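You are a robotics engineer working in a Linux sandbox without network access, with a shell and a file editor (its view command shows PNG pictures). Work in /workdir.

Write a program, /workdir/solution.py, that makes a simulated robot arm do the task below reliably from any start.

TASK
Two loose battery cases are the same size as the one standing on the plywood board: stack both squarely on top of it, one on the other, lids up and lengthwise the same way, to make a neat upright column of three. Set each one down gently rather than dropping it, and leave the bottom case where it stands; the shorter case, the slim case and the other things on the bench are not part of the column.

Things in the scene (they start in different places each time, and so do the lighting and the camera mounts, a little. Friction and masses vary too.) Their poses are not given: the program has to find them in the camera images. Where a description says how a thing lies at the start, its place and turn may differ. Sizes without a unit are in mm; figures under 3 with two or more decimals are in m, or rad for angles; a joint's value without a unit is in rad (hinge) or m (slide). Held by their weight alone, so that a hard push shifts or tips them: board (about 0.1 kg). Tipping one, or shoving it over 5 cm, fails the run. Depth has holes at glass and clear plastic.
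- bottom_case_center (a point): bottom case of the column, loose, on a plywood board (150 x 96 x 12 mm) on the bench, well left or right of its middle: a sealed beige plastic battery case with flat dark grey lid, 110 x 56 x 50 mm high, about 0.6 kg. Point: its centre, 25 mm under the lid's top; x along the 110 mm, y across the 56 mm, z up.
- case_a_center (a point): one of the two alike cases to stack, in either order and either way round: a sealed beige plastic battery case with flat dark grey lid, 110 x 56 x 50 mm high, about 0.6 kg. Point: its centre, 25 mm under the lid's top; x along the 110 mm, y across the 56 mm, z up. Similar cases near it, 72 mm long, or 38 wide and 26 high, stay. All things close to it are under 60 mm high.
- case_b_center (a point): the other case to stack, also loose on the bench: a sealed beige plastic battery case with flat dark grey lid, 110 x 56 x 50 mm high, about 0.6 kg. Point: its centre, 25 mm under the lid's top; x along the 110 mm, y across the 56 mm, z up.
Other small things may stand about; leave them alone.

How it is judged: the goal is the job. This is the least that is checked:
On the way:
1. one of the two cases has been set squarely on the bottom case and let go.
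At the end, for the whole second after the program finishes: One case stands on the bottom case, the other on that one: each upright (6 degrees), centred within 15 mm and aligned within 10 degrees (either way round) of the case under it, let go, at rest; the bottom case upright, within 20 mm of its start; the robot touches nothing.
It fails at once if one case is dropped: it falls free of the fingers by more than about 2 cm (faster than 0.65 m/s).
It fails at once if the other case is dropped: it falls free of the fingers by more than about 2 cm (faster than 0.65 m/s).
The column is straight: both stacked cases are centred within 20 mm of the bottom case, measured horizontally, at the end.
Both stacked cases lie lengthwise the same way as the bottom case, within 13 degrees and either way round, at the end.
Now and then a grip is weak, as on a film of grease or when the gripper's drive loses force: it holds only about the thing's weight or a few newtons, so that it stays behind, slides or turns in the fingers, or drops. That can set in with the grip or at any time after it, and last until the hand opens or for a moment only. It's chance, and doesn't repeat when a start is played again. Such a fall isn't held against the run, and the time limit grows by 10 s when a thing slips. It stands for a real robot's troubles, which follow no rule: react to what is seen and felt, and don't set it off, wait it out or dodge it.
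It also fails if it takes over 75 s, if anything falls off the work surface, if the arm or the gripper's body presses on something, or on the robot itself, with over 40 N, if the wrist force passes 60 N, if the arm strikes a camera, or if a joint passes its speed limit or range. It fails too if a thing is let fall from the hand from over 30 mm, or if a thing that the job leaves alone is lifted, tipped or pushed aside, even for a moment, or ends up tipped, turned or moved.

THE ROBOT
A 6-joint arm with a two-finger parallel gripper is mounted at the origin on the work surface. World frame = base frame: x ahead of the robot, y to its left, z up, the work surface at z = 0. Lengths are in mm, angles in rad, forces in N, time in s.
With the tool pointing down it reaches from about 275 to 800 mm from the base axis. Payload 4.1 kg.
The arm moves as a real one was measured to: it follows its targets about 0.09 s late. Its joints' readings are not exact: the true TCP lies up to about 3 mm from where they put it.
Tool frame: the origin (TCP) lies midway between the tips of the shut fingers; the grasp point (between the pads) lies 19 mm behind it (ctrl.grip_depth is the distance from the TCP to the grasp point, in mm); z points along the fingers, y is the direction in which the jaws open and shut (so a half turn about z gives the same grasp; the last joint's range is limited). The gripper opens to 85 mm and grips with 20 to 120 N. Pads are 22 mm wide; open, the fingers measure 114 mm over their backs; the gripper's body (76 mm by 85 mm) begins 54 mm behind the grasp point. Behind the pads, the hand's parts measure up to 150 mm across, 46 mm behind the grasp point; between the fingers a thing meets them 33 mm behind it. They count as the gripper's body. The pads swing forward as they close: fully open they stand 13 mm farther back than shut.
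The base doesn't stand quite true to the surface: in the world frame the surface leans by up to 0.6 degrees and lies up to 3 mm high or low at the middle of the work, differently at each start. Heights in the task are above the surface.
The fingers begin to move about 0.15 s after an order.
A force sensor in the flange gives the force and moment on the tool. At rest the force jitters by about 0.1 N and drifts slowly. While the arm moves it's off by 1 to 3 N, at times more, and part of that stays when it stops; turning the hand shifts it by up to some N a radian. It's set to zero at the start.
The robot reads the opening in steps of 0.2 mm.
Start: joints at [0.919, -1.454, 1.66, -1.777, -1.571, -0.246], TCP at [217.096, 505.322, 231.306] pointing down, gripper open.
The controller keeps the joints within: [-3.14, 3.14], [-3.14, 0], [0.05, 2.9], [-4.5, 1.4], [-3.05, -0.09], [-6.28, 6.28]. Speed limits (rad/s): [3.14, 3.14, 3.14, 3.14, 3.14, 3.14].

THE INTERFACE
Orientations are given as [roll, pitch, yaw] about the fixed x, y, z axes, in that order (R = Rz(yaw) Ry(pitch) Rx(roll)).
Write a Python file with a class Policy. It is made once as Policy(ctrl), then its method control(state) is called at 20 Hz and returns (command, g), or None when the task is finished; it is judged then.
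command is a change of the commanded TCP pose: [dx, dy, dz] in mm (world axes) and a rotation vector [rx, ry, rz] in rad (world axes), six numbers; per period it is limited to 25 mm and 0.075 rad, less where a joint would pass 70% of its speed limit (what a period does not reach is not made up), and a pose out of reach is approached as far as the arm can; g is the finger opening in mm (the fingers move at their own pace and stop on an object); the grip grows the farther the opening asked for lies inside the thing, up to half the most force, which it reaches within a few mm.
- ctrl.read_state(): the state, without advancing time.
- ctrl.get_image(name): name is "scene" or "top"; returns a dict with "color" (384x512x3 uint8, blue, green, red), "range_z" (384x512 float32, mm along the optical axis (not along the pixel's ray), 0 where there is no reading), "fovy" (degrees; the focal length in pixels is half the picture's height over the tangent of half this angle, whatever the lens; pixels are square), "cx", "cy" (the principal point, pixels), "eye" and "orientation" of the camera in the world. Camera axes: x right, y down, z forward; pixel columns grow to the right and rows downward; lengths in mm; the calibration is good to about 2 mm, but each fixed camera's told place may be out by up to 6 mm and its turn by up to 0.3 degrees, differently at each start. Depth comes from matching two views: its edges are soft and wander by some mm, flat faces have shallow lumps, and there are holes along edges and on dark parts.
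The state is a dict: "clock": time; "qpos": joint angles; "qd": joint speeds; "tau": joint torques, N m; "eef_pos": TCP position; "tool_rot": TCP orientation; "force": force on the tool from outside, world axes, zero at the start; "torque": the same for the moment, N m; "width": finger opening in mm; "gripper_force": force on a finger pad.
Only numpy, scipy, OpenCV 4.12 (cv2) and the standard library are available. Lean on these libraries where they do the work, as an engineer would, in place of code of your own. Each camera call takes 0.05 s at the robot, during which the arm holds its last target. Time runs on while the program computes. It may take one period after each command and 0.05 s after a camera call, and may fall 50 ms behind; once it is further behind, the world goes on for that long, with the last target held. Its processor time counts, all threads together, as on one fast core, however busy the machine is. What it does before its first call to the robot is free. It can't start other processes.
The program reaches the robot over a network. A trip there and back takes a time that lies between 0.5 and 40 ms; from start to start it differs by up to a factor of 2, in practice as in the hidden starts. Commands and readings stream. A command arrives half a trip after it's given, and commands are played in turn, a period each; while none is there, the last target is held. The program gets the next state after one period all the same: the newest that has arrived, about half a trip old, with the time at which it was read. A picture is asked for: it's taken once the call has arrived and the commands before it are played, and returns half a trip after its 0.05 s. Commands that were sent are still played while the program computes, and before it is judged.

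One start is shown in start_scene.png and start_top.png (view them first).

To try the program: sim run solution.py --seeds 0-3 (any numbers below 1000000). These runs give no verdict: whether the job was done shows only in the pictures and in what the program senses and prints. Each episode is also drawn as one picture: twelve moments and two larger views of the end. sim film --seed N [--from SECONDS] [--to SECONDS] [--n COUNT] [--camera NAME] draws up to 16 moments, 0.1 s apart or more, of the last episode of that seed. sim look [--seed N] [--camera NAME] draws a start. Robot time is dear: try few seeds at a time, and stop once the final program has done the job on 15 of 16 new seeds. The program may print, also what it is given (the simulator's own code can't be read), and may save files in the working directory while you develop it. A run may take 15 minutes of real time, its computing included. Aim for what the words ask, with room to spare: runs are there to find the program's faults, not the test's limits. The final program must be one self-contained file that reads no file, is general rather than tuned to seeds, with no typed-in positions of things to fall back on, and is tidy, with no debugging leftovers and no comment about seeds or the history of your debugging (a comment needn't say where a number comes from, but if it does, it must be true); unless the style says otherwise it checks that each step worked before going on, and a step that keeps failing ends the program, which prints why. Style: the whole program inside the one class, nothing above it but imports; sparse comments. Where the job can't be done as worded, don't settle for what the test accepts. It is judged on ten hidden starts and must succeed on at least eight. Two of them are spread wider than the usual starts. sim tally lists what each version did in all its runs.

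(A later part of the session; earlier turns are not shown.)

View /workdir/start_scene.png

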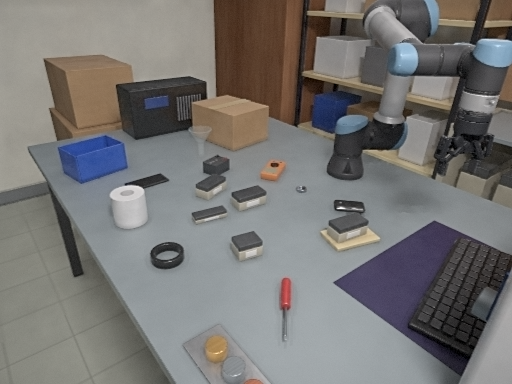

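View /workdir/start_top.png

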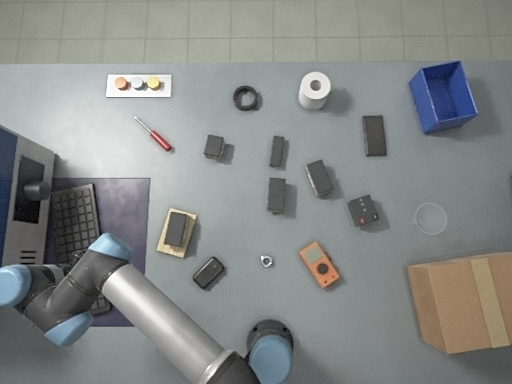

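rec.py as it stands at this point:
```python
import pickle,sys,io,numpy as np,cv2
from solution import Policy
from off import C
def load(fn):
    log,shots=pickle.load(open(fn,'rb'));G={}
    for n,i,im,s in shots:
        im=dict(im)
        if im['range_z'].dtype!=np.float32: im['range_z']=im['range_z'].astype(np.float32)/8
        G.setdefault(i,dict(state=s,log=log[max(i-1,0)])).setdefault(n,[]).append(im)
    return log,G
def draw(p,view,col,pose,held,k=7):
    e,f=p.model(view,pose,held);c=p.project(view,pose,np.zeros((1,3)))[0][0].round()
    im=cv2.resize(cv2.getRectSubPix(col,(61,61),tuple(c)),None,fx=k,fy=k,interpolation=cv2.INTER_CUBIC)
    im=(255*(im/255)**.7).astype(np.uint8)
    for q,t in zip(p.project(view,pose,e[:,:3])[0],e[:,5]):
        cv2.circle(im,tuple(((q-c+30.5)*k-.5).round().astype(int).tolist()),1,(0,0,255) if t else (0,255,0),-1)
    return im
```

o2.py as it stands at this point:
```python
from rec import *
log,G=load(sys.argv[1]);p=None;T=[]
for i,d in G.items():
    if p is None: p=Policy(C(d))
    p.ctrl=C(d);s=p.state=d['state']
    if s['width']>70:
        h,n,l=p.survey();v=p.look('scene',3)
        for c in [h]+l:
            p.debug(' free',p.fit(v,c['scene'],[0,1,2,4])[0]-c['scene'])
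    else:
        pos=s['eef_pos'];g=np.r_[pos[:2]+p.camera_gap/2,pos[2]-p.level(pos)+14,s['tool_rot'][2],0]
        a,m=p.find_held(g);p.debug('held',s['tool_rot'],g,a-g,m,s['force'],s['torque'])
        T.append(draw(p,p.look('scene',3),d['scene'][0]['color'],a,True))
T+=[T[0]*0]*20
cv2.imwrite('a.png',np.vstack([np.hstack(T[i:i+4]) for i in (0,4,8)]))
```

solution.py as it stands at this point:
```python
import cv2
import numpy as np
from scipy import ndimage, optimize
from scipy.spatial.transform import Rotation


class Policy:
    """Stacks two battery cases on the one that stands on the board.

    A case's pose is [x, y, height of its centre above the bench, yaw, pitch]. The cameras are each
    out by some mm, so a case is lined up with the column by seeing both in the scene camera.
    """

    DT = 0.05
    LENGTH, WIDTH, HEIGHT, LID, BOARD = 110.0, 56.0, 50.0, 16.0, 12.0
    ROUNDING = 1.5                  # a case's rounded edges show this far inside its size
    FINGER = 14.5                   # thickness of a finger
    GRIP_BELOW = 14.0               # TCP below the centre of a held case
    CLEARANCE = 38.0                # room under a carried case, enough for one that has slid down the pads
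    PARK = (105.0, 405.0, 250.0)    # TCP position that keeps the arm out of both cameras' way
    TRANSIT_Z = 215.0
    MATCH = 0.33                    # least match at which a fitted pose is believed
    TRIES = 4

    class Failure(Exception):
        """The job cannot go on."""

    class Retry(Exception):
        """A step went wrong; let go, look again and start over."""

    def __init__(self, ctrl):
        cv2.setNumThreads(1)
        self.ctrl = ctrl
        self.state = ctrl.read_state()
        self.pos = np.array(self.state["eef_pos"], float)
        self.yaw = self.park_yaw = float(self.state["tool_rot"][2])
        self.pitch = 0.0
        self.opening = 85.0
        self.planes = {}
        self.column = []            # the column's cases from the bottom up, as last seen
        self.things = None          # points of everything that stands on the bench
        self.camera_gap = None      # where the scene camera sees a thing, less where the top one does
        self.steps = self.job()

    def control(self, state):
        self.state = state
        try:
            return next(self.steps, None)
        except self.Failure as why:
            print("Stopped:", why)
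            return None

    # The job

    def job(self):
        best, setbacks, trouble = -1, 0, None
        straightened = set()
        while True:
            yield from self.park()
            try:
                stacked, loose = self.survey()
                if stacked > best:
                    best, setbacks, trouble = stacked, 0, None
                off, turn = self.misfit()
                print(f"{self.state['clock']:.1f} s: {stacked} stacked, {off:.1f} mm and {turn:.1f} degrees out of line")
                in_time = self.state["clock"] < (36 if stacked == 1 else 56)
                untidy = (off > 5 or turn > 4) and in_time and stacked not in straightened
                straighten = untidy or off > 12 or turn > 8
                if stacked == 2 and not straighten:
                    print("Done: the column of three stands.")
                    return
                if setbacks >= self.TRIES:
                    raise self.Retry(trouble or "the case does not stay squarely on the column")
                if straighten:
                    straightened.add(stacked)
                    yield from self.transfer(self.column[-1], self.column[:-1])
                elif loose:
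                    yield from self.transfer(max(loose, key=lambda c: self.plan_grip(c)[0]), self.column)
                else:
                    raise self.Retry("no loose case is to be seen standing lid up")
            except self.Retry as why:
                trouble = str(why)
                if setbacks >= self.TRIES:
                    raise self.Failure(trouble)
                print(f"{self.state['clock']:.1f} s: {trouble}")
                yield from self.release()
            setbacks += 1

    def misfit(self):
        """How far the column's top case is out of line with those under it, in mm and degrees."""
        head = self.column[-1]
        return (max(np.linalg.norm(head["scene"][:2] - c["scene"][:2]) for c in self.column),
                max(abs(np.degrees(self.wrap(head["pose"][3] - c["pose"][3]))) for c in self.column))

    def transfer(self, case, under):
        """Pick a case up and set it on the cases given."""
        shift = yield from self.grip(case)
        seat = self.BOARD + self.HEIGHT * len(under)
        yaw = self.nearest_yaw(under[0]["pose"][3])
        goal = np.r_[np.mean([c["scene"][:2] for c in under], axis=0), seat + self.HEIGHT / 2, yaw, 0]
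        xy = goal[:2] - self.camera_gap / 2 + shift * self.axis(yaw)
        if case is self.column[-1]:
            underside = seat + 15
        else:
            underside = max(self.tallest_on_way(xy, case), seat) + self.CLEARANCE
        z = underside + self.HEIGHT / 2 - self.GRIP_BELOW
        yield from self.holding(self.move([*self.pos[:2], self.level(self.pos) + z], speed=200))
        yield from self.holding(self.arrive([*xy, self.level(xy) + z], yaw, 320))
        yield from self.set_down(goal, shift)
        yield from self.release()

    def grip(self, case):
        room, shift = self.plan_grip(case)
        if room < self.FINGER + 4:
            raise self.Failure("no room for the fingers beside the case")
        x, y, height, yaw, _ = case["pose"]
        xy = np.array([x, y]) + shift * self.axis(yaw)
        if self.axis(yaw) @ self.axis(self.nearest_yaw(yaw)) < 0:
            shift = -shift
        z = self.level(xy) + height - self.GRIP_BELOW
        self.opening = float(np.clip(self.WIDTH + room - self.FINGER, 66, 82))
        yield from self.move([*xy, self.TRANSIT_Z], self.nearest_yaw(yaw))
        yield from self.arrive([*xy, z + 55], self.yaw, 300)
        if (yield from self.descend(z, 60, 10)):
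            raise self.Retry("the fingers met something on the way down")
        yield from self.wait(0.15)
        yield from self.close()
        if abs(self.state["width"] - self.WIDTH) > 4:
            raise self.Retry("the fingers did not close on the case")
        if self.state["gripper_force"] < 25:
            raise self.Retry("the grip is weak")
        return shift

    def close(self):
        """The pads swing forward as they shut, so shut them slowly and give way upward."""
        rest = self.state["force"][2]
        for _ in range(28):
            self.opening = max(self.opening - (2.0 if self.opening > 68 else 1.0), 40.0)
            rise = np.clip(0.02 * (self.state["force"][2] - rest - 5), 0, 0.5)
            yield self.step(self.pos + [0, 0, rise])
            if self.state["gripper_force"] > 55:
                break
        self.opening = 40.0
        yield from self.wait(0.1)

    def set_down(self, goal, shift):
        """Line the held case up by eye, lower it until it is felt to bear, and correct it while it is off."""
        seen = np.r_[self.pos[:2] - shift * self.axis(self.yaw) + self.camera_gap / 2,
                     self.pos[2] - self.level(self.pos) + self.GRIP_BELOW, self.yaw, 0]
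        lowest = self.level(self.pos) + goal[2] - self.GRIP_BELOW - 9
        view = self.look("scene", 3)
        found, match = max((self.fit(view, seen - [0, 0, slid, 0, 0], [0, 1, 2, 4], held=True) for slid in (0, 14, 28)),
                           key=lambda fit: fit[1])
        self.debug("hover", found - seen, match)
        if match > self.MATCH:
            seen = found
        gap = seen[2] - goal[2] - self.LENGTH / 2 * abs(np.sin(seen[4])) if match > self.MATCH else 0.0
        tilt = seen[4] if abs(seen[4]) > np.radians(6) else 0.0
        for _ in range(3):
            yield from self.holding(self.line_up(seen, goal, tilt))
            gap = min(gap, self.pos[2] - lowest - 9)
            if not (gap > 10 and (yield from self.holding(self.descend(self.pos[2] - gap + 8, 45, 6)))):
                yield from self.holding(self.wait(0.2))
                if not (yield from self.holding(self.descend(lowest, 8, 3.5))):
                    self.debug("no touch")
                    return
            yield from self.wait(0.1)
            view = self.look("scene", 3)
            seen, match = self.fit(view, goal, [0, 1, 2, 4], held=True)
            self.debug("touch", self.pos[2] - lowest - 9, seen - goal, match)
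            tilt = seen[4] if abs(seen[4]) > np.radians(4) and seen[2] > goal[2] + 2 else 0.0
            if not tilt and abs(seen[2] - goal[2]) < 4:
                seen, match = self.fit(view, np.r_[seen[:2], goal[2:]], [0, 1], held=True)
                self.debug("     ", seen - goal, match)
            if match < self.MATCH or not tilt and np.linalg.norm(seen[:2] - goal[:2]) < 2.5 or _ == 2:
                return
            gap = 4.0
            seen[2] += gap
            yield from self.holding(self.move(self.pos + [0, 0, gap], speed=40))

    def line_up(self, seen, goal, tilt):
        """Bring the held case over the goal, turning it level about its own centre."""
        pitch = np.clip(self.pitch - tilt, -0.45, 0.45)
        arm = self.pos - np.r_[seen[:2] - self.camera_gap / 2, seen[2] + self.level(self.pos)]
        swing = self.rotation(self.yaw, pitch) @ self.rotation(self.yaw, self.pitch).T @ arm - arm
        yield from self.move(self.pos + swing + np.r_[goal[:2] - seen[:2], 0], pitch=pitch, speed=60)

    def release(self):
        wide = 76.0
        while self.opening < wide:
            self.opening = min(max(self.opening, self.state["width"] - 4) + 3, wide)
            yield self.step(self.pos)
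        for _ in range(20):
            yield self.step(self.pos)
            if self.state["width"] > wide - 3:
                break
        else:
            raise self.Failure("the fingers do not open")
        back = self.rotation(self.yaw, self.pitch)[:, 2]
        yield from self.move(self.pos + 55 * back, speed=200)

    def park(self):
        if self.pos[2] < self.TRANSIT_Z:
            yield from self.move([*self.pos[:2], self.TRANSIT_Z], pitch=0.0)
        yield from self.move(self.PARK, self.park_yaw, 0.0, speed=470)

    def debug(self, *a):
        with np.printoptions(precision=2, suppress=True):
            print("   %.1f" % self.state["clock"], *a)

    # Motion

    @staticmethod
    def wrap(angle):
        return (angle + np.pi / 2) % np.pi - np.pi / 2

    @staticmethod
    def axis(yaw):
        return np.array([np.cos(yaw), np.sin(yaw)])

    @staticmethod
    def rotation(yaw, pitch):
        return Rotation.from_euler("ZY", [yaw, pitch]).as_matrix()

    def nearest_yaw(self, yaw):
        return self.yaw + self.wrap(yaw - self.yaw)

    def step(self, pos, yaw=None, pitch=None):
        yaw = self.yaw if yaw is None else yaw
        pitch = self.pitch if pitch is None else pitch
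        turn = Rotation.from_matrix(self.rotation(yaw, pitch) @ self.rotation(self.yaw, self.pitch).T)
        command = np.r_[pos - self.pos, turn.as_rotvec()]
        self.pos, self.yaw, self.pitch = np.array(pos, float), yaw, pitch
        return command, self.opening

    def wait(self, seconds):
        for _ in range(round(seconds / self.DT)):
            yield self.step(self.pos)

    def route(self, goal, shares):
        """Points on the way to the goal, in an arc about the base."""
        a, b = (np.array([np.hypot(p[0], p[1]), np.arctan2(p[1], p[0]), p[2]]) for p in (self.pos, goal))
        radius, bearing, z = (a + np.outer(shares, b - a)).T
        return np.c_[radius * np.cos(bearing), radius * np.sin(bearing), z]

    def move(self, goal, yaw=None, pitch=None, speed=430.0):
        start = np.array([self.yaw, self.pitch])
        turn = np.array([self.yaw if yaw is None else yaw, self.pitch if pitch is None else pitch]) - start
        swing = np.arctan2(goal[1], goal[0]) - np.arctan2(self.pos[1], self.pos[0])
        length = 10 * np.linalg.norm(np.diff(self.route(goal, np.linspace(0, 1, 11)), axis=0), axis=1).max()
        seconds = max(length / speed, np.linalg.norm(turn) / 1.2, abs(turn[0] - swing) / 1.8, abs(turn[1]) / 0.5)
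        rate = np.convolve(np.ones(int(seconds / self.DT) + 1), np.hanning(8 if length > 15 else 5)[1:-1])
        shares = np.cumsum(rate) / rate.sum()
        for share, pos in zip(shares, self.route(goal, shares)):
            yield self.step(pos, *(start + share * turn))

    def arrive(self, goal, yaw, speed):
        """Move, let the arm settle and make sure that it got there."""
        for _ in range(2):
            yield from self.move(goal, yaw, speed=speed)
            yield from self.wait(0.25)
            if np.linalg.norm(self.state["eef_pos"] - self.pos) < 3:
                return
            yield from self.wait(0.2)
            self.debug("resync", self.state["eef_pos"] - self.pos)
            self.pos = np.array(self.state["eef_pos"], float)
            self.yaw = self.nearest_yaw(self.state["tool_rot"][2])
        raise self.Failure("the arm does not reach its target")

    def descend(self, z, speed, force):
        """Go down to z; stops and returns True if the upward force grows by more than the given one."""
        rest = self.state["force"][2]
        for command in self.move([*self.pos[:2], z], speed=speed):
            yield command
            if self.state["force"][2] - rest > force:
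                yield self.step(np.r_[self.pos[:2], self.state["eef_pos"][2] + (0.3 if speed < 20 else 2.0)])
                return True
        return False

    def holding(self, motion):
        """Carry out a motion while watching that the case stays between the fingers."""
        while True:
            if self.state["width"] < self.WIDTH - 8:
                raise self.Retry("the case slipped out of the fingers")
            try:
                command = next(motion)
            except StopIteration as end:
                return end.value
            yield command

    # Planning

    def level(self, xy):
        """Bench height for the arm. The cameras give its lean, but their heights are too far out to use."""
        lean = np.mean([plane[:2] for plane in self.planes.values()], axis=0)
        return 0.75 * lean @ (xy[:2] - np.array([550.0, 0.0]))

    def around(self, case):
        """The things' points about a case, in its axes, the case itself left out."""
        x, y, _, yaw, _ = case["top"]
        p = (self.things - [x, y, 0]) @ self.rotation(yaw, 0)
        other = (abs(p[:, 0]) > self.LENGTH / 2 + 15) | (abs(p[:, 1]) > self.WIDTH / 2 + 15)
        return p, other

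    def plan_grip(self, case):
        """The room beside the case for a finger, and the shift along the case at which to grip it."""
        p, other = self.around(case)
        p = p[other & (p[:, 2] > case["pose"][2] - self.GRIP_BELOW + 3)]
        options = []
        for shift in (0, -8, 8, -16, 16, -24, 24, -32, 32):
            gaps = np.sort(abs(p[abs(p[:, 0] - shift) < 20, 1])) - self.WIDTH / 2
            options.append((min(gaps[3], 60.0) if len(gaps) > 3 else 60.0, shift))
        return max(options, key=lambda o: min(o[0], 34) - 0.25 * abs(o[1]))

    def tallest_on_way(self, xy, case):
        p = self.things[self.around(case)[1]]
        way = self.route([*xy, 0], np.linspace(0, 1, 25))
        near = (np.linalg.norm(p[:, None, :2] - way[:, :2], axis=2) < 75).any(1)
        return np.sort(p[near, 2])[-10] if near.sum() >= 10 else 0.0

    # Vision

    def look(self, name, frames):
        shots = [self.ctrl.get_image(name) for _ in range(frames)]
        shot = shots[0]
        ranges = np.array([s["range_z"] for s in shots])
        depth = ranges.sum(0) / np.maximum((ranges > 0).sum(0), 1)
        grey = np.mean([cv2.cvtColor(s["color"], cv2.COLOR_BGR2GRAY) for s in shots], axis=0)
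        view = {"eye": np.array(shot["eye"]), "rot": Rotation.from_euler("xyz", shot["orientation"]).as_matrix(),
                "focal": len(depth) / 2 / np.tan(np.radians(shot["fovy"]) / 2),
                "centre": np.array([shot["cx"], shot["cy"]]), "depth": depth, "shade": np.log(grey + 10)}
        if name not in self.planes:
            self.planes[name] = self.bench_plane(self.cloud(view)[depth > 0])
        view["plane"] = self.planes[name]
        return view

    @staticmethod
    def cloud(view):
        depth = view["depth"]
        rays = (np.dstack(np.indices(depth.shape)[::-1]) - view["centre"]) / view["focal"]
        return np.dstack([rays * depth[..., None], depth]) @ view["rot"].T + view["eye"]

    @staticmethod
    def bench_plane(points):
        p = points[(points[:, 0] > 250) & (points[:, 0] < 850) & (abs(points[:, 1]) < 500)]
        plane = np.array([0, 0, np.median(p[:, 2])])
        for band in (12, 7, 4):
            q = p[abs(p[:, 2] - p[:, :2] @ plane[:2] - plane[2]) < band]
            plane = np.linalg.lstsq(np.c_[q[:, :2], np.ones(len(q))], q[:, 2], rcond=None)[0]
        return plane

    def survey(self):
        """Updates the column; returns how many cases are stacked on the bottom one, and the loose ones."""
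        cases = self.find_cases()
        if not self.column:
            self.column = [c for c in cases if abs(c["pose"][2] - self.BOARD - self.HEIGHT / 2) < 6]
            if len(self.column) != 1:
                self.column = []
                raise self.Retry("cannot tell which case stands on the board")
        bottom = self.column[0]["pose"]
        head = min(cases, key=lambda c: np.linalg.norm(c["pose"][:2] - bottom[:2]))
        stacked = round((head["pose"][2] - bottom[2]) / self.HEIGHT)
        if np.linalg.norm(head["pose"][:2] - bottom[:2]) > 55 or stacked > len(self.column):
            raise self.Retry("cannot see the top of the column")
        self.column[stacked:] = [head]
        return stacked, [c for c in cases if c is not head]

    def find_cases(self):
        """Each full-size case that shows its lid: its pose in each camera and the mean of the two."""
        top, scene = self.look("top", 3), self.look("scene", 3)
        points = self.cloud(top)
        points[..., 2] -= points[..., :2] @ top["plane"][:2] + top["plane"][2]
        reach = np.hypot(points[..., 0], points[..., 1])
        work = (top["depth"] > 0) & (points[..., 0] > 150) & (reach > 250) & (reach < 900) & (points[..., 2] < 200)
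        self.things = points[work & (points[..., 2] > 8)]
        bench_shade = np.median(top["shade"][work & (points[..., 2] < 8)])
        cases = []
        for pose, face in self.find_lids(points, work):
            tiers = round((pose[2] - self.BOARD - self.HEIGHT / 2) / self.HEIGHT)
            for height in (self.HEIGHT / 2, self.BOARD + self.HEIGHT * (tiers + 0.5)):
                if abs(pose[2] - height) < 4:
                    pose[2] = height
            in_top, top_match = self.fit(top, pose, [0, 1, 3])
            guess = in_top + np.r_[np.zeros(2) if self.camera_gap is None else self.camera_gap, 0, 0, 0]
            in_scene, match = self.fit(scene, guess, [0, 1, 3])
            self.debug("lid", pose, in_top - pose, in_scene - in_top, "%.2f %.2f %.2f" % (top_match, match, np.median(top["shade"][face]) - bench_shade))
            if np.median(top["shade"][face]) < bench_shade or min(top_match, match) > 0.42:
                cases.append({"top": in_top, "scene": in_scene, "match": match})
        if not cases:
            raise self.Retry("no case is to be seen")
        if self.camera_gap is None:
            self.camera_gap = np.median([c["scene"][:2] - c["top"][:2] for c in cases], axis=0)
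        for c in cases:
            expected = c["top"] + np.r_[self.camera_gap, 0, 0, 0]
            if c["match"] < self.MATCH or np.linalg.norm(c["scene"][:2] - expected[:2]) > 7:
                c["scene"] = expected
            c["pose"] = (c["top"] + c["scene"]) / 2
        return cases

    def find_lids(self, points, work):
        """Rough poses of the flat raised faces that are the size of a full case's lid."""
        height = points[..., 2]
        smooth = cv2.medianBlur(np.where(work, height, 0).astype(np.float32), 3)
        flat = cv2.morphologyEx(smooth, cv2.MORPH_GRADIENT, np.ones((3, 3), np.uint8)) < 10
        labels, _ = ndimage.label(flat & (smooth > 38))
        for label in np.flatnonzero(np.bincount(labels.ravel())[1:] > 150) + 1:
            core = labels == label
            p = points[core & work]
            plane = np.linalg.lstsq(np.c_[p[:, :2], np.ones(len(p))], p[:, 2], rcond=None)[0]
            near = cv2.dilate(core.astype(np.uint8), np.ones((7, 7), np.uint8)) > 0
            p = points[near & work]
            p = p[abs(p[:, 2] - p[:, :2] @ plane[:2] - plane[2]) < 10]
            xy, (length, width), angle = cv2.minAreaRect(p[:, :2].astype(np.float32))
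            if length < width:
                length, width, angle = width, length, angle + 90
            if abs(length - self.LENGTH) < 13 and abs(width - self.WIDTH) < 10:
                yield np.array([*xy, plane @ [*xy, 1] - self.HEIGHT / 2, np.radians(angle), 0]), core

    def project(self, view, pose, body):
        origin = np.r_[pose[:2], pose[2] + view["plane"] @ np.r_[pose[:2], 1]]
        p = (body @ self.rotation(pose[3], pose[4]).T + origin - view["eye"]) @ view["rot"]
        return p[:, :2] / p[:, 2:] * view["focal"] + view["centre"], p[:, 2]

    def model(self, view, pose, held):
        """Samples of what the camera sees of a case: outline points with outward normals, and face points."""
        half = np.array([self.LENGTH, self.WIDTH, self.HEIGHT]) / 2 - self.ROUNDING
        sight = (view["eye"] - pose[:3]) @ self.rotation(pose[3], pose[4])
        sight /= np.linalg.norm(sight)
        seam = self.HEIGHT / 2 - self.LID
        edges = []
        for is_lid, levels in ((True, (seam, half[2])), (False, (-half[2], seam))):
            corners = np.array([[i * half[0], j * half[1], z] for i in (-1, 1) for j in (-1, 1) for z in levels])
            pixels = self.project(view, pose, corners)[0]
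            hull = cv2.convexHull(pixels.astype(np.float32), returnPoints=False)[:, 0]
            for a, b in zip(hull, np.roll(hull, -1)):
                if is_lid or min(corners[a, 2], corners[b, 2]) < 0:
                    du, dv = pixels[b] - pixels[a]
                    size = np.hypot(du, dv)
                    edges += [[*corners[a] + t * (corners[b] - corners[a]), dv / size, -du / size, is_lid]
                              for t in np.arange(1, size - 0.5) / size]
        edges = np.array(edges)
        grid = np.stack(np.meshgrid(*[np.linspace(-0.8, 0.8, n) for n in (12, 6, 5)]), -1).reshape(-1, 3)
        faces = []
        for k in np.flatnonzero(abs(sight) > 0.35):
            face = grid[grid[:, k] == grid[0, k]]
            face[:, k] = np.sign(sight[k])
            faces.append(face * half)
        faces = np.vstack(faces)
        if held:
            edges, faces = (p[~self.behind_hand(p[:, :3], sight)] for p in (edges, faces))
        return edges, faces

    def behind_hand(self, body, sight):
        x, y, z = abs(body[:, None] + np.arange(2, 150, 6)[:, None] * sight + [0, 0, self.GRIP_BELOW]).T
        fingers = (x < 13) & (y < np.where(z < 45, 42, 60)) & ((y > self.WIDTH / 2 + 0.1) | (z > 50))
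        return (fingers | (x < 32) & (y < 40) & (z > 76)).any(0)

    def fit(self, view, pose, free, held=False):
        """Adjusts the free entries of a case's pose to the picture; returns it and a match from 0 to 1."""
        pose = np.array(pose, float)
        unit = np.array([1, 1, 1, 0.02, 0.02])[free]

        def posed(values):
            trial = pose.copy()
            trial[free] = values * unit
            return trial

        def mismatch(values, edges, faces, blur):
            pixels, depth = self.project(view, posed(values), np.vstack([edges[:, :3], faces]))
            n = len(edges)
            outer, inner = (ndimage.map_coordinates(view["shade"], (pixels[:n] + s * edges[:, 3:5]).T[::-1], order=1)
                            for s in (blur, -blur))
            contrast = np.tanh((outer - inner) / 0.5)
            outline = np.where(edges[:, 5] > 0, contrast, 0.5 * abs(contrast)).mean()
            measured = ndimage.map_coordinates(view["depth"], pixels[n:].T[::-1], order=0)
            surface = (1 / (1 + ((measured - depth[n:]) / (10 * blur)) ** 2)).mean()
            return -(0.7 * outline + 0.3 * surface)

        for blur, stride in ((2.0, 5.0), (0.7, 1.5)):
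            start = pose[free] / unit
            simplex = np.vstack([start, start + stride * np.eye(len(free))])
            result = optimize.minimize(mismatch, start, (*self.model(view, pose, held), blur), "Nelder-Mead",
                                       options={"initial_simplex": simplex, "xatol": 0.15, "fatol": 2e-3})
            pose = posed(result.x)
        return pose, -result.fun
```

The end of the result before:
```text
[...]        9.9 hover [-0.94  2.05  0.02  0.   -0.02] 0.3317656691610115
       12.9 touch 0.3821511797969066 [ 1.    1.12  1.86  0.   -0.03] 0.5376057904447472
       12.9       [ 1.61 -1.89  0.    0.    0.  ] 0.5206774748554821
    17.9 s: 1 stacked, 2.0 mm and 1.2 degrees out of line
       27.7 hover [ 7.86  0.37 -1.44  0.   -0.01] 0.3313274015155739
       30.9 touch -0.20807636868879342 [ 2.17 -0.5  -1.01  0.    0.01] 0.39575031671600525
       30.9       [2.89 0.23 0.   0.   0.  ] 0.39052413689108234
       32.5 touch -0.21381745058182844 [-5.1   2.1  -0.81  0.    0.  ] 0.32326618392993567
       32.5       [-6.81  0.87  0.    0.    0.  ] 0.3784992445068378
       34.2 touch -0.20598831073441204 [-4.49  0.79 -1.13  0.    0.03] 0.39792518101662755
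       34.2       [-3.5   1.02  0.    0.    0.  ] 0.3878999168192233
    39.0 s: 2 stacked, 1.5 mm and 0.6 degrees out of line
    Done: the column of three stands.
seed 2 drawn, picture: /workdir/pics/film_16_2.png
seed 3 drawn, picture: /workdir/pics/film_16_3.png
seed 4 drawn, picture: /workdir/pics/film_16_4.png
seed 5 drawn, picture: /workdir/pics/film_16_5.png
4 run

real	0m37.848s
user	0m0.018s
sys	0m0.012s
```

```bash
cd /workdir; cat > o2.py <<'E'
from rec import *
T=[]
for fn in sys.argv[1:]:
  log,G=load(fn);p=None
  for i,d in G.items():
    if p is None: p=Policy(C(d));p.debug=lambda *a:0;p.survey()
    p.ctrl=C(d);s=p.state=d['state']
    if s['width']<70:
        pos=s['eef_pos'];g=np.r_[pos[:2]+p.camera_gap/2,pos[2]-p.level(pos)+14,s['tool_rot'][2],0]
        v=p.look('scene',3);a,m=p.fit(v,g,[0,1,2,4],True);print(np.round(a-g,2),m)
        T.append(draw(p,v,d['scene'][0]['color'],a,True))
T+=[T[0]*0]*20
cv2.imwrite('a.png',np.vstack([np.hstack(T[i:i+4]) for i in (0,4,8)]))
E
python3 o2.py data/r13788_48111.pkl data/r13788_52836.pkl
cat > lg.py <<'E'
from rec import *
log,G=load(sys.argv[1]);np.set_printoptions(precision=2,suppress=True,linewidth=200)
for s in log[::int(sys.argv[4])]:
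    if float(sys.argv[2])<s['clock']<float(sys.argv[3]): print('%.2f'%s['clock'],s['eef_pos'],'%.1f'%s['cmd'][2],s['g'],'%.1f %.1f'%(s['width'],s['gripper_force']),s['force'],s['torque'])
E
python3 lg.py data/r13788_54547.pkl 4.5 14 2
```

View /workdir/a.png

```text
[ 0.79  1.6  -1.24  0.   -0.02] 0.3119779407653487
[ 0.05  2.58  1.21  0.   -0.04] 0.5365692274512723
[ 5.71  0.86 -0.71  0.    0.01] 0.3273323311445737
[ 4.15  2.21 -0.31  0.    0.04] 0.3884360176859132
[ 3.75  1.29 -0.61  0.   -0.03] 0.38768699842925125
[-1.05  2.06 -0.75  0.    0.03] 0.4008757214182903
[-3.23 -2.5   1.54  0.    0.01] 0.5144805996238114
[ 1.71 -1.26  3.25  0.    0.01] 0.4873056086333355
[ 0.45 -2.1  -1.56  0.   -0.04] 0.5013442070497459
[ 1.09  0.52 -0.84  0.    0.06] 0.5159738904588229
[ 1.87 -2.18 -0.4   0.   -0.01] 0.48672887297983336
4.58 [662.13   8.95  66.23] 65.5 82.0 81.9 0.0 [0.87 2.08 1.1 ] [ 0.   -0.01  0.01]
4.67 [662.18   8.93  66.07] 61.8 82.0 81.9 0.0 [0.73 1.48 1.29] [ 0.   -0.01  0.01]
4.78 [662.26   8.91  64.24] 56.1 82.0 81.9 0.0 [1.46 1.4  0.46] [-0.02 -0.    0.  ]
4.88 [662.24   8.92  59.71] 50.3 82.0 81.9 0.0 [0.68 0.84 0.57] [-0.02 -0.01 -0.  ]
4.97 [662.18   8.93  53.98] 44.6 82.0 81.9 0.0 [-0.5   1.03 -0.31] [-0.01 -0.02  0.  ]
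5.08 [662.16   8.94  48.15] 38.8 82.0 81.9 0.0 [-0.04  1.4   0.04] [-0.01 -0.    0.01]
5.17 [662.17   8.93  42.38] 33.0 82.0 81.9 0.0 [-0.16  1.13  0.16] [-0.03  0.    0.01]
5.28 [662.16   8.93  36.57] 27.2 82.0 81.9 0.0 [-0.24  1.2   0.42] [-0.01 -0.01  0.03]
5.38 [662.17   8.93  30.78] 21.4 82.0 81.9 0.0 [-0.92  2.02  0.25] [-0.03 -0.03  0.02]
5.47 [662.17   8.92  24.99] 15.8 82.0 81.9 0.0 [-0.16  0.96  0.12] [-0.01 -0.01  0.02]
5.58 [662.17   8.94  19.24] 12.1 82.0 81.9 0.0 [-0.77  1.77  0.45] [-0.02 -0.01  0.01]
5.67 [662.09   8.93  14.2 ] 11.3 82.0 81.9 0.0 [-0.07  0.96  0.01] [-0.    0.01  0.01]
5.78 [662.06   8.96  11.67] 11.3 82.0 81.9 0.0 [-0.11  0.71  0.39] [ 0.   -0.02  0.  ]
5.88 [662.11   8.92  11.25] 11.3 80.0 81.9 0.0 [-0.32  1.09  0.86] [-0.01 -0.01  0.01]
5.97 [662.13   8.93  11.24] 11.3 76.0 81.9 0.0 [-0.34  0.99  0.87] [-0.01 -0.02  0.01]
6.08 [662.16   8.91  11.28] 11.3 72.0 80.8 0.0 [-0.17  0.92  0.95] [-0.01 -0.03  0.01]
6.17 [662.16   8.93  11.29] 11.3 68.0 76.8 0.0 [-0.33  1.12  1.  ] [-0.   -0.01  0.03]
6.28 [662.16   8.93  11.29] 11.3 66.0 72.8 0.0 [-0.24  1.12  0.66] [-0.01 -0.01  0.02]
6.38 [662.16   8.94  11.29] 11.3 64.0 68.9 0.0 [-0.19  1.13  0.74] [-0.   -0.03  0.01]
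6.47 [662.17   8.93  11.29] 11.3 62.0 66.3 0.0 [-0.29  1.02  0.74] [-0.01 -0.01  0.02]
6.58 [662.16   8.92  11.28] 11.3 60.0 64.3 0.0 [-0.17  0.83  0.52] [-0.02 -0.03  0.02]
6.67 [662.15   8.94  11.28] 11.3 58.0 62.4 0.0 [-0.22  1.16  0.66] [ 0.01 -0.02  0.01]
6.78 [662.15   8.9   11.28] 11.3 56.0 60.4 1.9 [-3.64 -1.89  4.09] [-0.79  0.81 -0.  ]
6.88 [662.14   8.64  11.43] 11.3 54.0 58.3 0.5 [-1.24 -0.16  2.58] [-0.23  0.22  0.02]
6.97 [662.18   8.59  11.49] 11.3 52.0 56.4 0.5 [-1.19 -0.15  2.3 ] [-0.22  0.22  0.01]
7.08 [662.37   8.66  11.74] 11.3 40.0 55.4 64.1 [-0.55  0.23 -0.18] [-0.1   0.07  0.03]
7.17 [662.4    8.67  11.78] 11.8 40.0 55.4 64.8 [-2.5  -0.43  6.18] [-0.23  0.42  0.02]
7.28 [662.39   8.69  11.84] 18.6 40.0 55.4 64.6 [ 0.05 -1.02  2.56] [-0.3  -0.2   0.02]
7.38 [661.48   9.01  13.28] 34.6 40.0 55.3 64.9 [-0.8   1.97 -9.47] [0.01 0.07 0.03]
7.47 [661.25   9.08  23.39] 53.2 40.0 55.3 64.9 [-0.57  0.9  -9.23] [-0.01 -0.02  0.01]
7.58 [661.54   9.06  40.66] 71.9 40.0 55.3 64.9 [ 0.73  1.2  -7.58] [-0.   -0.02 -0.  ]
7.67 [661.71   9.02  59.41] 90.5 40.0 55.3 64.9 [ 0.45  0.66 -8.01] [-0.   -0.02  0.  ]
7.78 [661.74   9.02  78.09] 106.5 40.0 55.3 64.9 [-0.75  2.63 -8.58] [-0.01 -0.03  0.02]
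7.88 [661.86   9.01  96.13] 113.3 40.0 55.3 64.8 [-0.48  0.61 -7.  ] [ 0.   -0.03  0.02]
7.97 [662.06   8.99 108.87] 113.8 40.0 55.3 64.8 [-0.19  1.05 -5.44] [ 0.01 -0.05  0.01]
8.07 [661.94   9.19 112.93] 113.9 40.0 55.3 64.8 [-0.16  1.48 -6.26] [-0.07 -0.03  0.01]
8.18 [660.78  13.29 113.06] 114.0 40.0 55.3 64.8 [ 0.23 -1.88 -7.87] [-0.5  -0.12  0.01]
8.28 [656.59  30.36 113.  ] 114.1 40.0 55.3 64.8 [ 0.4  -1.45 -7.39] [-0.41 -0.17  0.  ]
8.38 [648.91  58.03 113.14] 114.3 40.0 55.3 64.8 [-0.15  1.08 -7.92] [-0.02 -0.1   0.02]
8.47 [639.32  87.33 113.38] 114.5 40.0 55.3 64.8 [ 1.05  0.42 -6.59] [ 0.06 -0.06  0.01]
8.57 [628.37 115.87 113.55] 114.6 40.0 55.3 64.8 [ 0.44  0.76 -8.92] [ 0.04 -0.06  0.  ]
8.68 [616.19 143.53 113.71] 114.8 40.0 55.3 64.7 [ 0.07  2.41 -7.57] [ 0.03 -0.06  0.04]
8.78 [602.82 170.29 113.9 ] 114.9 40.0 55.3 64.7 [ 0.26  0.95 -7.97] [ 0.03 -0.05  0.01]
8.88 [588.28 196.14 114.06] 115.1 40.0 55.3 64.7 [ 0.45  1.34 -8.25] [ 0.04 -0.05  0.  ]
8.97 [572.68 220.99 114.25] 115.2 40.0 55.3 64.7 [ 0.21  1.34 -7.31] [ 0.05 -0.06  0.03]
9.07 [556.02 244.82 114.37] 115.4 40.0 55.3 64.7 [-0.9   1.61 -7.5 ] [ 0.02 -0.05  0.02]
9.18 [538.42 267.59 114.55] 115.5 40.0 55.3 64.7 [-0.17  1.94 -8.31] [ 0.06 -0.04  0.02]
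9.28 [519.92 289.26 114.7 ] 115.7 40.0 55.3 64.7 [ 0.05  1.32 -8.18] [ 0.06 -0.05  0.02]
9.38 [500.58 309.81 114.89] 115.8 40.0 55.3 64.7 [-0.66  1.85 -7.08] [ 0.05 -0.05  0.02]
9.47 [480.46 329.17 115.05] 116.0 40.0 55.3 64.7 [ 0.02  1.92 -7.83] [ 0.04 -0.02  0.01]
9.57 [459.62 347.35 115.21] 116.1 40.0 55.3 64.7 [-0.14  1.07 -8.12] [ 0.06 -0.02  0.02]
9.68 [438.97 363.7  115.37] 116.2 40.0 55.3 64.7 [-1.91  3.07 -7.43] [0.18 0.16 0.02]
9.78 [424.2  374.47 115.48] 116.2 40.0 55.3 64.8 [-3.36  2.63 -7.88] [0.29 0.37 0.02]
9.88 [419.35 377.85 115.56] 116.2 40.0 55.3 64.7 [-1.88  2.04 -8.5 ] [0.1  0.13 0.02]
9.97 [418.95 378.12 115.55] 116.2 40.0 55.3 64.7 [-0.76  1.06 -8.47] [ 0.   -0.04  0.01]
10.33 [419.01 378.03 115.5 ] 116.2 40.0 55.3 64.7 [-1.12  1.45 -8.43] [-0.01 -0.01  0.02]
10.43 [418.62 377.61 115.49] 116.2 40.0 55.3 64.7 [-0.48  1.52 -8.09] [ 0.06 -0.11  0.02]
10.53 [416.88 376.21 115.51] 115.6 40.0 55.3 64.7 [-1.58  1.23 -8.01] [-0.02  0.02  0.01]
10.63 [416.14 375.65 115.37] 112.9 40.0 55.3 64.7 [-1.42  1.33 -8.26] [-0.03 -0.    0.02]
10.73 [416.16 375.64 114.01] 108.8 40.0 55.3 64.7 [-0.95  1.86 -7.49] [-0.   -0.02  0.01]
10.83 [416.15 375.62 110.69] 104.5 40.0 55.3 64.7 [-1.46  0.8  -7.26] [ 0.01 -0.04  0.02]
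10.93 [416.11 375.59 106.49] 100.3 40.0 55.3 64.7 [-1.12  1.11 -7.83] [-0.01 -0.03  0.02]
11.03 [416.08 375.6  102.24] 96.0 40.0 55.3 64.7 [-1.09  0.92 -7.42] [ 0.04 -0.01  0.02]
11.13 [416.07 375.61  98.01] 91.8 40.0 55.3 64.7 [-1.09  1.96 -7.22] [ 0.02 -0.01  0.03]
11.23 [416.07 375.59  93.75] 88.1 40.0 55.3 64.7 [-1.65  1.7  -7.14] [ 0.   -0.03  0.02]
11.33 [416.04 375.58  89.67] 86.6 40.0 55.3 64.7 [-1.57  1.24 -7.65] [ 0.02 -0.02  0.01]
11.43 [416.03 375.56  86.85] 86.5 40.0 55.1 79.5 [-2.9   1.16 -9.91] [-0.16  0.31  0.02]
11.53 [416.01 375.55  85.85] 86.5 40.0 55.1 79.4 [-1.36  1.22 -7.72] [ 0.01 -0.02  0.02]
11.63 [416.05 375.58  85.82] 86.5 40.0 55.1 79.4 [-1.62  1.36 -7.63] [ 0.01 -0.02  0.03]
11.73 [416.06 375.59  85.83] 86.2 40.0 55.1 79.4 [-1.41  1.02 -7.56] [ 0.01 -0.02  0.02]
11.83 [416.08 375.58  85.74] 85.5 40.0 55.1 79.4 [-1.23  1.12 -7.23] [ 0.01 -0.03  0.01]
11.93 [416.07 375.59  85.26] 84.7 40.0 55.1 79.4 [-1.15  1.43 -7.15] [ 0.02 -0.02  0.  ]
12.03 [416.06 375.58  84.53] 83.9 40.0 55.1 79.4 [-0.72  1.04 -7.18] [ 0.03 -0.01  0.03]
12.13 [416.07 375.58  83.75] 83.1 40.0 55.1 79.4 [-1.02  1.53 -7.93] [ 0.01 -0.01  0.  ]
12.23 [416.07 375.58  82.96] 82.3 40.0 55.1 79.4 [-0.62  1.28 -7.33] [ 0.02 -0.02  0.02]
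12.33 [416.08 375.58  82.17] 81.5 40.0 55.1 79.4 [-0.64  1.4  -7.6 ] [ 0.02 -0.01  0.02]
12.43 [416.06 375.59  81.38] 80.7 40.0 55.1 79.7 [-1.75  0.85 -5.81] [-0.01  0.06  0.02]
12.53 [416.29 375.72  80.96] 81.4 40.0 55.1 80.7 [-3.24  0.03  0.63] [-0.09  0.24  0.02]
12.63 [416.38 375.76  81.14] 81.4 54.080000000000005 55.1 80.4 [-0.49  1.16 -4.18] [ 0.16 -0.32  0.  ]
12.99 [416.37 375.74  81.15] 81.4 60.080000000000005 55.1 80.3 [-0.29  1.52 -4.24] [ 0.26 -0.37  0.03]
13.09 [416.37 375.75  81.16] 81.4 66.08000000000001 55.1 80.3 [-0.53  1.86 -4.33] [ 0.25 -0.36  0.01]
13.19 [416.43 375.76  81.27] 81.4 72.08000000000001 58.5 0.0 [-1.31  0.97  0.12] [-0.01 -0.02  0.02]
13.29 [416.5  375.81  81.43] 81.4 76.0 64.4 0.0 [-1.37  1.41  0.49] [-0.01 -0.    0.  ]
13.39 [416.49 375.81  81.43] 81.4 76.0 70.4 0.0 [-1.38  1.37  0.47] [-0.   -0.    0.02]
13.49 [416.48 375.81  81.44] 84.0 76.0 75.7 0.0 [-1.37  1.18  0.34] [ 0.01 -0.02  0.02]
13.59 [416.41 375.76  82.1 ] 95.7 76.0 76.0 0.0 [-1.8   0.86 -0.81] [-0.01 -0.01  0.01]
13.69 [416.25 375.66  87.98] 113.5 76.0 76.0 0.0 [-0.69  1.44 -1.69] [-0.04 -0.01  0.01]
13.79 [416.39 375.71 102.34] 129.3 76.0 76.0 0.0 [-0.89  0.94 -0.76] [-0.01 -0.    0.02]
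13.89 [416.6  375.86 119.75] 135.9 76.0 76.0 0.0 [-1.43  1.88  0.59] [-0.02 -0.02  0.03]
13.99 [416.75 375.97 132.24] 137.5 76.0 76.0 0.0 [-1.59  1.9   0.56] [-0.03  0.    0.02]
```

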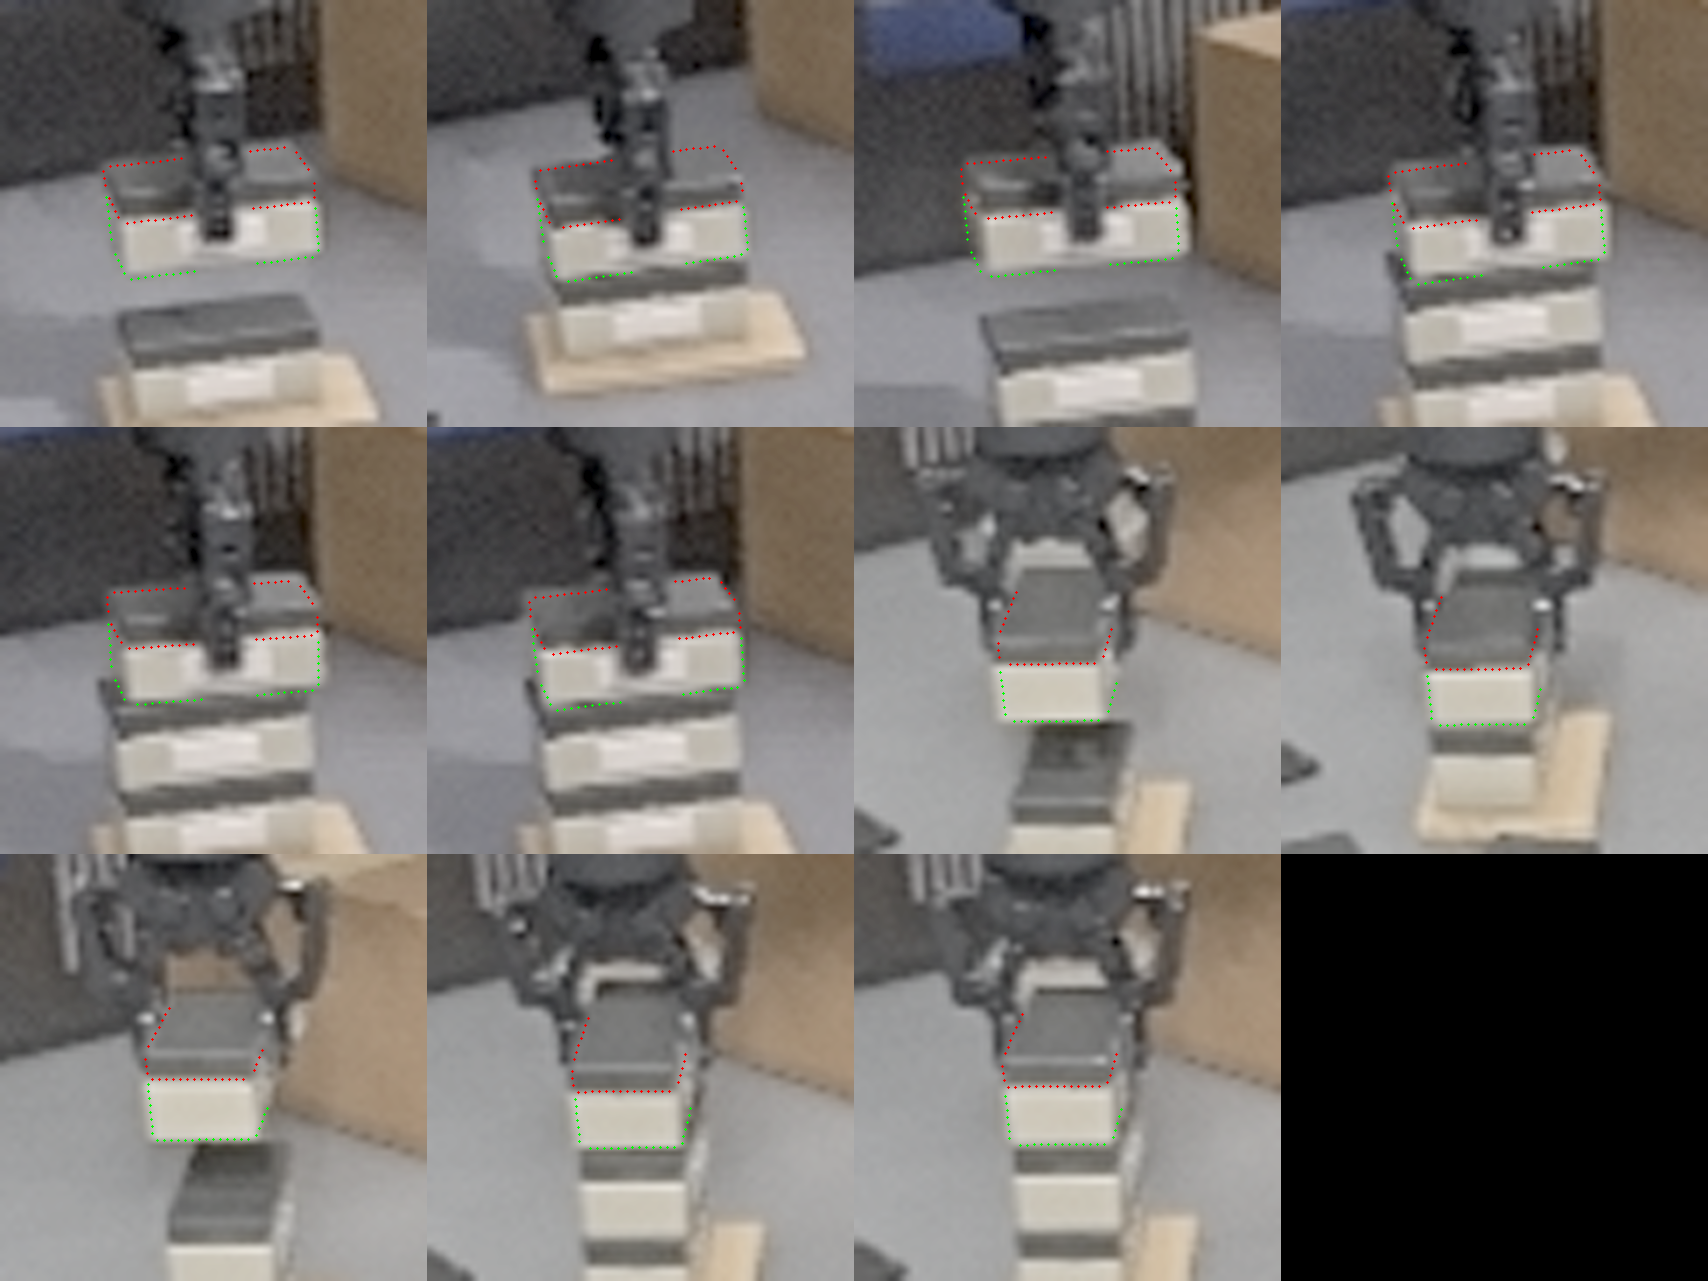

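```bash
cd /workdir; python3 - <<'E'
s=open('solution.py').read()
def rep(a,b):
    global s
    assert s.count(a)==1,a
    s=s.replace(a,b)
rep("dv / size, -du / size, is_lid]","*normal]")
rep("                    size = np.hypot(du, dv)\n","                    size = np.hypot(du, dv)\n                    normal = np.array([dv, -du]) / (size if is_lid else -size)\n")
rep("outline points with outward normals, and face points","outline points with the way it gets lighter, and face points")
rep("outer, inner = (","light, dark = (")
rep("(outer - inner)","(light - dark)")
rep("np.where(edges[:, 5] > 0, contrast, 0.5 * abs(contrast)).mean()","np.maximum(contrast, -0.4 * contrast).mean()")
rep("            guess = in_top +","            in_top[:2] = (in_top[:2] + pose[:2]) / 2\n            guess = in_top +")
open('cand.py','w').write(s)
E
cat > o5.py <<'E'
from rec import *
import glob
from multiprocessing import Pool
runs=[load(f)[1] for f in sorted(glob.glob('data/[rs]*.pkl'))]
def trial(a):
    s=open('solution.py' if a=='old' else 'cand.py').read()
    if a!='old': s=s.replace('-0.4 * contrast','%f * contrast'%-a[0]).replace('dark) / 0.5','dark) / %f'%a[1])
    ns={};exec(s,ns);P=ns['Policy'];P.debug=lambda *a:0
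    E=[];M=[];X=[];Y=[];D=[]
    for G in runs:
        p=None;last=None
        for i,d in G.items():
            if p is None: p=P(C(d))
            if 'scene' not in d: continue
            p.ctrl=C(d);s=p.state=d['state']
            if s['width']<70:
                pos=s['eef_pos'];g=np.r_[pos[:2]+p.camera_gap/2,pos[2]-p.level(pos)+14,s['tool_rot'][2],0];v=p.look('scene',3)
                r,m=p.fit(v,g,[0,1,2,4],True);E.append(r[4]-s['tool_rot'][1]);M.append(m);last=(v,r,s) if abs(s['tool_rot'][1])<.02 else None
            else:
                n,l=p.survey();h=p.column[-1]
                D+=[np.linalg.norm(c['scene'][:2]-c['top'][:2]-p.camera_gap) for c in l+[h]]
                if last:
                    v,r,s=last;q=p.fit(v,np.r_[r[:2],h['scene'][2],r[3],0],[0,1],True)[0];X.append(np.linalg.norm(q[:2]-h['scene'][:2]));Y.append([p.wrap(h[k][3]-r[3]) for k in('top','scene')])
    rms=lambda x:np.sqrt(np.mean(np.square(x),0))
    return a,'pitch',np.round([rms(E),np.max(np.abs(E))],3),'minmatch',np.round(min(M),2),'xy',np.round([rms(X),max(X)],1),'yaw',np.degrees(rms(Y)).round(1),'top-scene',np.round([rms(D),max(D)],1)
with Pool(4) as pool:
    for r in pool.map(trial,['old']+[(a,b) for a in(0,.4,.7) for b in(.3,.5,.8)]): print(*r)
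E
OMP_NUM_THREADS=1 python3 o5.py
```

```text
old pitch [0.027 0.059] minmatch 0.31 xy [1.4 2.5] yaw [0.6 1.3] top-scene [2.  4.4]
(0, 0.3) pitch [0.035 0.092] minmatch 0.48 xy [1.4 2.5] yaw [0.7 1.3] top-scene [2.  4.4]
(0, 0.5) pitch [0.027 0.061] minmatch 0.42 xy [1.2 2.6] yaw [0.7 1.3] top-scene [1.9 4.8]
(0, 0.8) pitch [0.032 0.072] minmatch 0.37 xy [1.3 2.5] yaw [0.7 1.4] top-scene [1.9 4.5]
(0.4, 0.3) pitch [0.037 0.086] minmatch 0.55 xy [1.3 2.4] yaw [0.7 1.1] top-scene [2.  3.8]
(0.4, 0.5) pitch [0.027 0.066] minmatch 0.48 xy [1.1 2.3] yaw [1.3 1.1] top-scene [1.8 3.3]
(0.4, 0.8) pitch [0.03  0.058] minmatch 0.41 xy [1.1 2. ] yaw [1.2 1.3] top-scene [1.7 3. ]
(0.7, 0.3) pitch [0.033 0.083] minmatch 0.61 xy [1.2 2.4] yaw [0.7 1.2] top-scene [2.2 3.8]
(0.7, 0.5) pitch [0.031 0.07 ] minmatch 0.53 xy [1.5 3.6] yaw [0.6 1.4] top-scene [2.  3.3]
(0.7, 0.8) pitch [0.028 0.066] minmatch 0.44 xy [1.4 3.2] yaw [0.6 1.5] top-scene [1.7 2.9]
```

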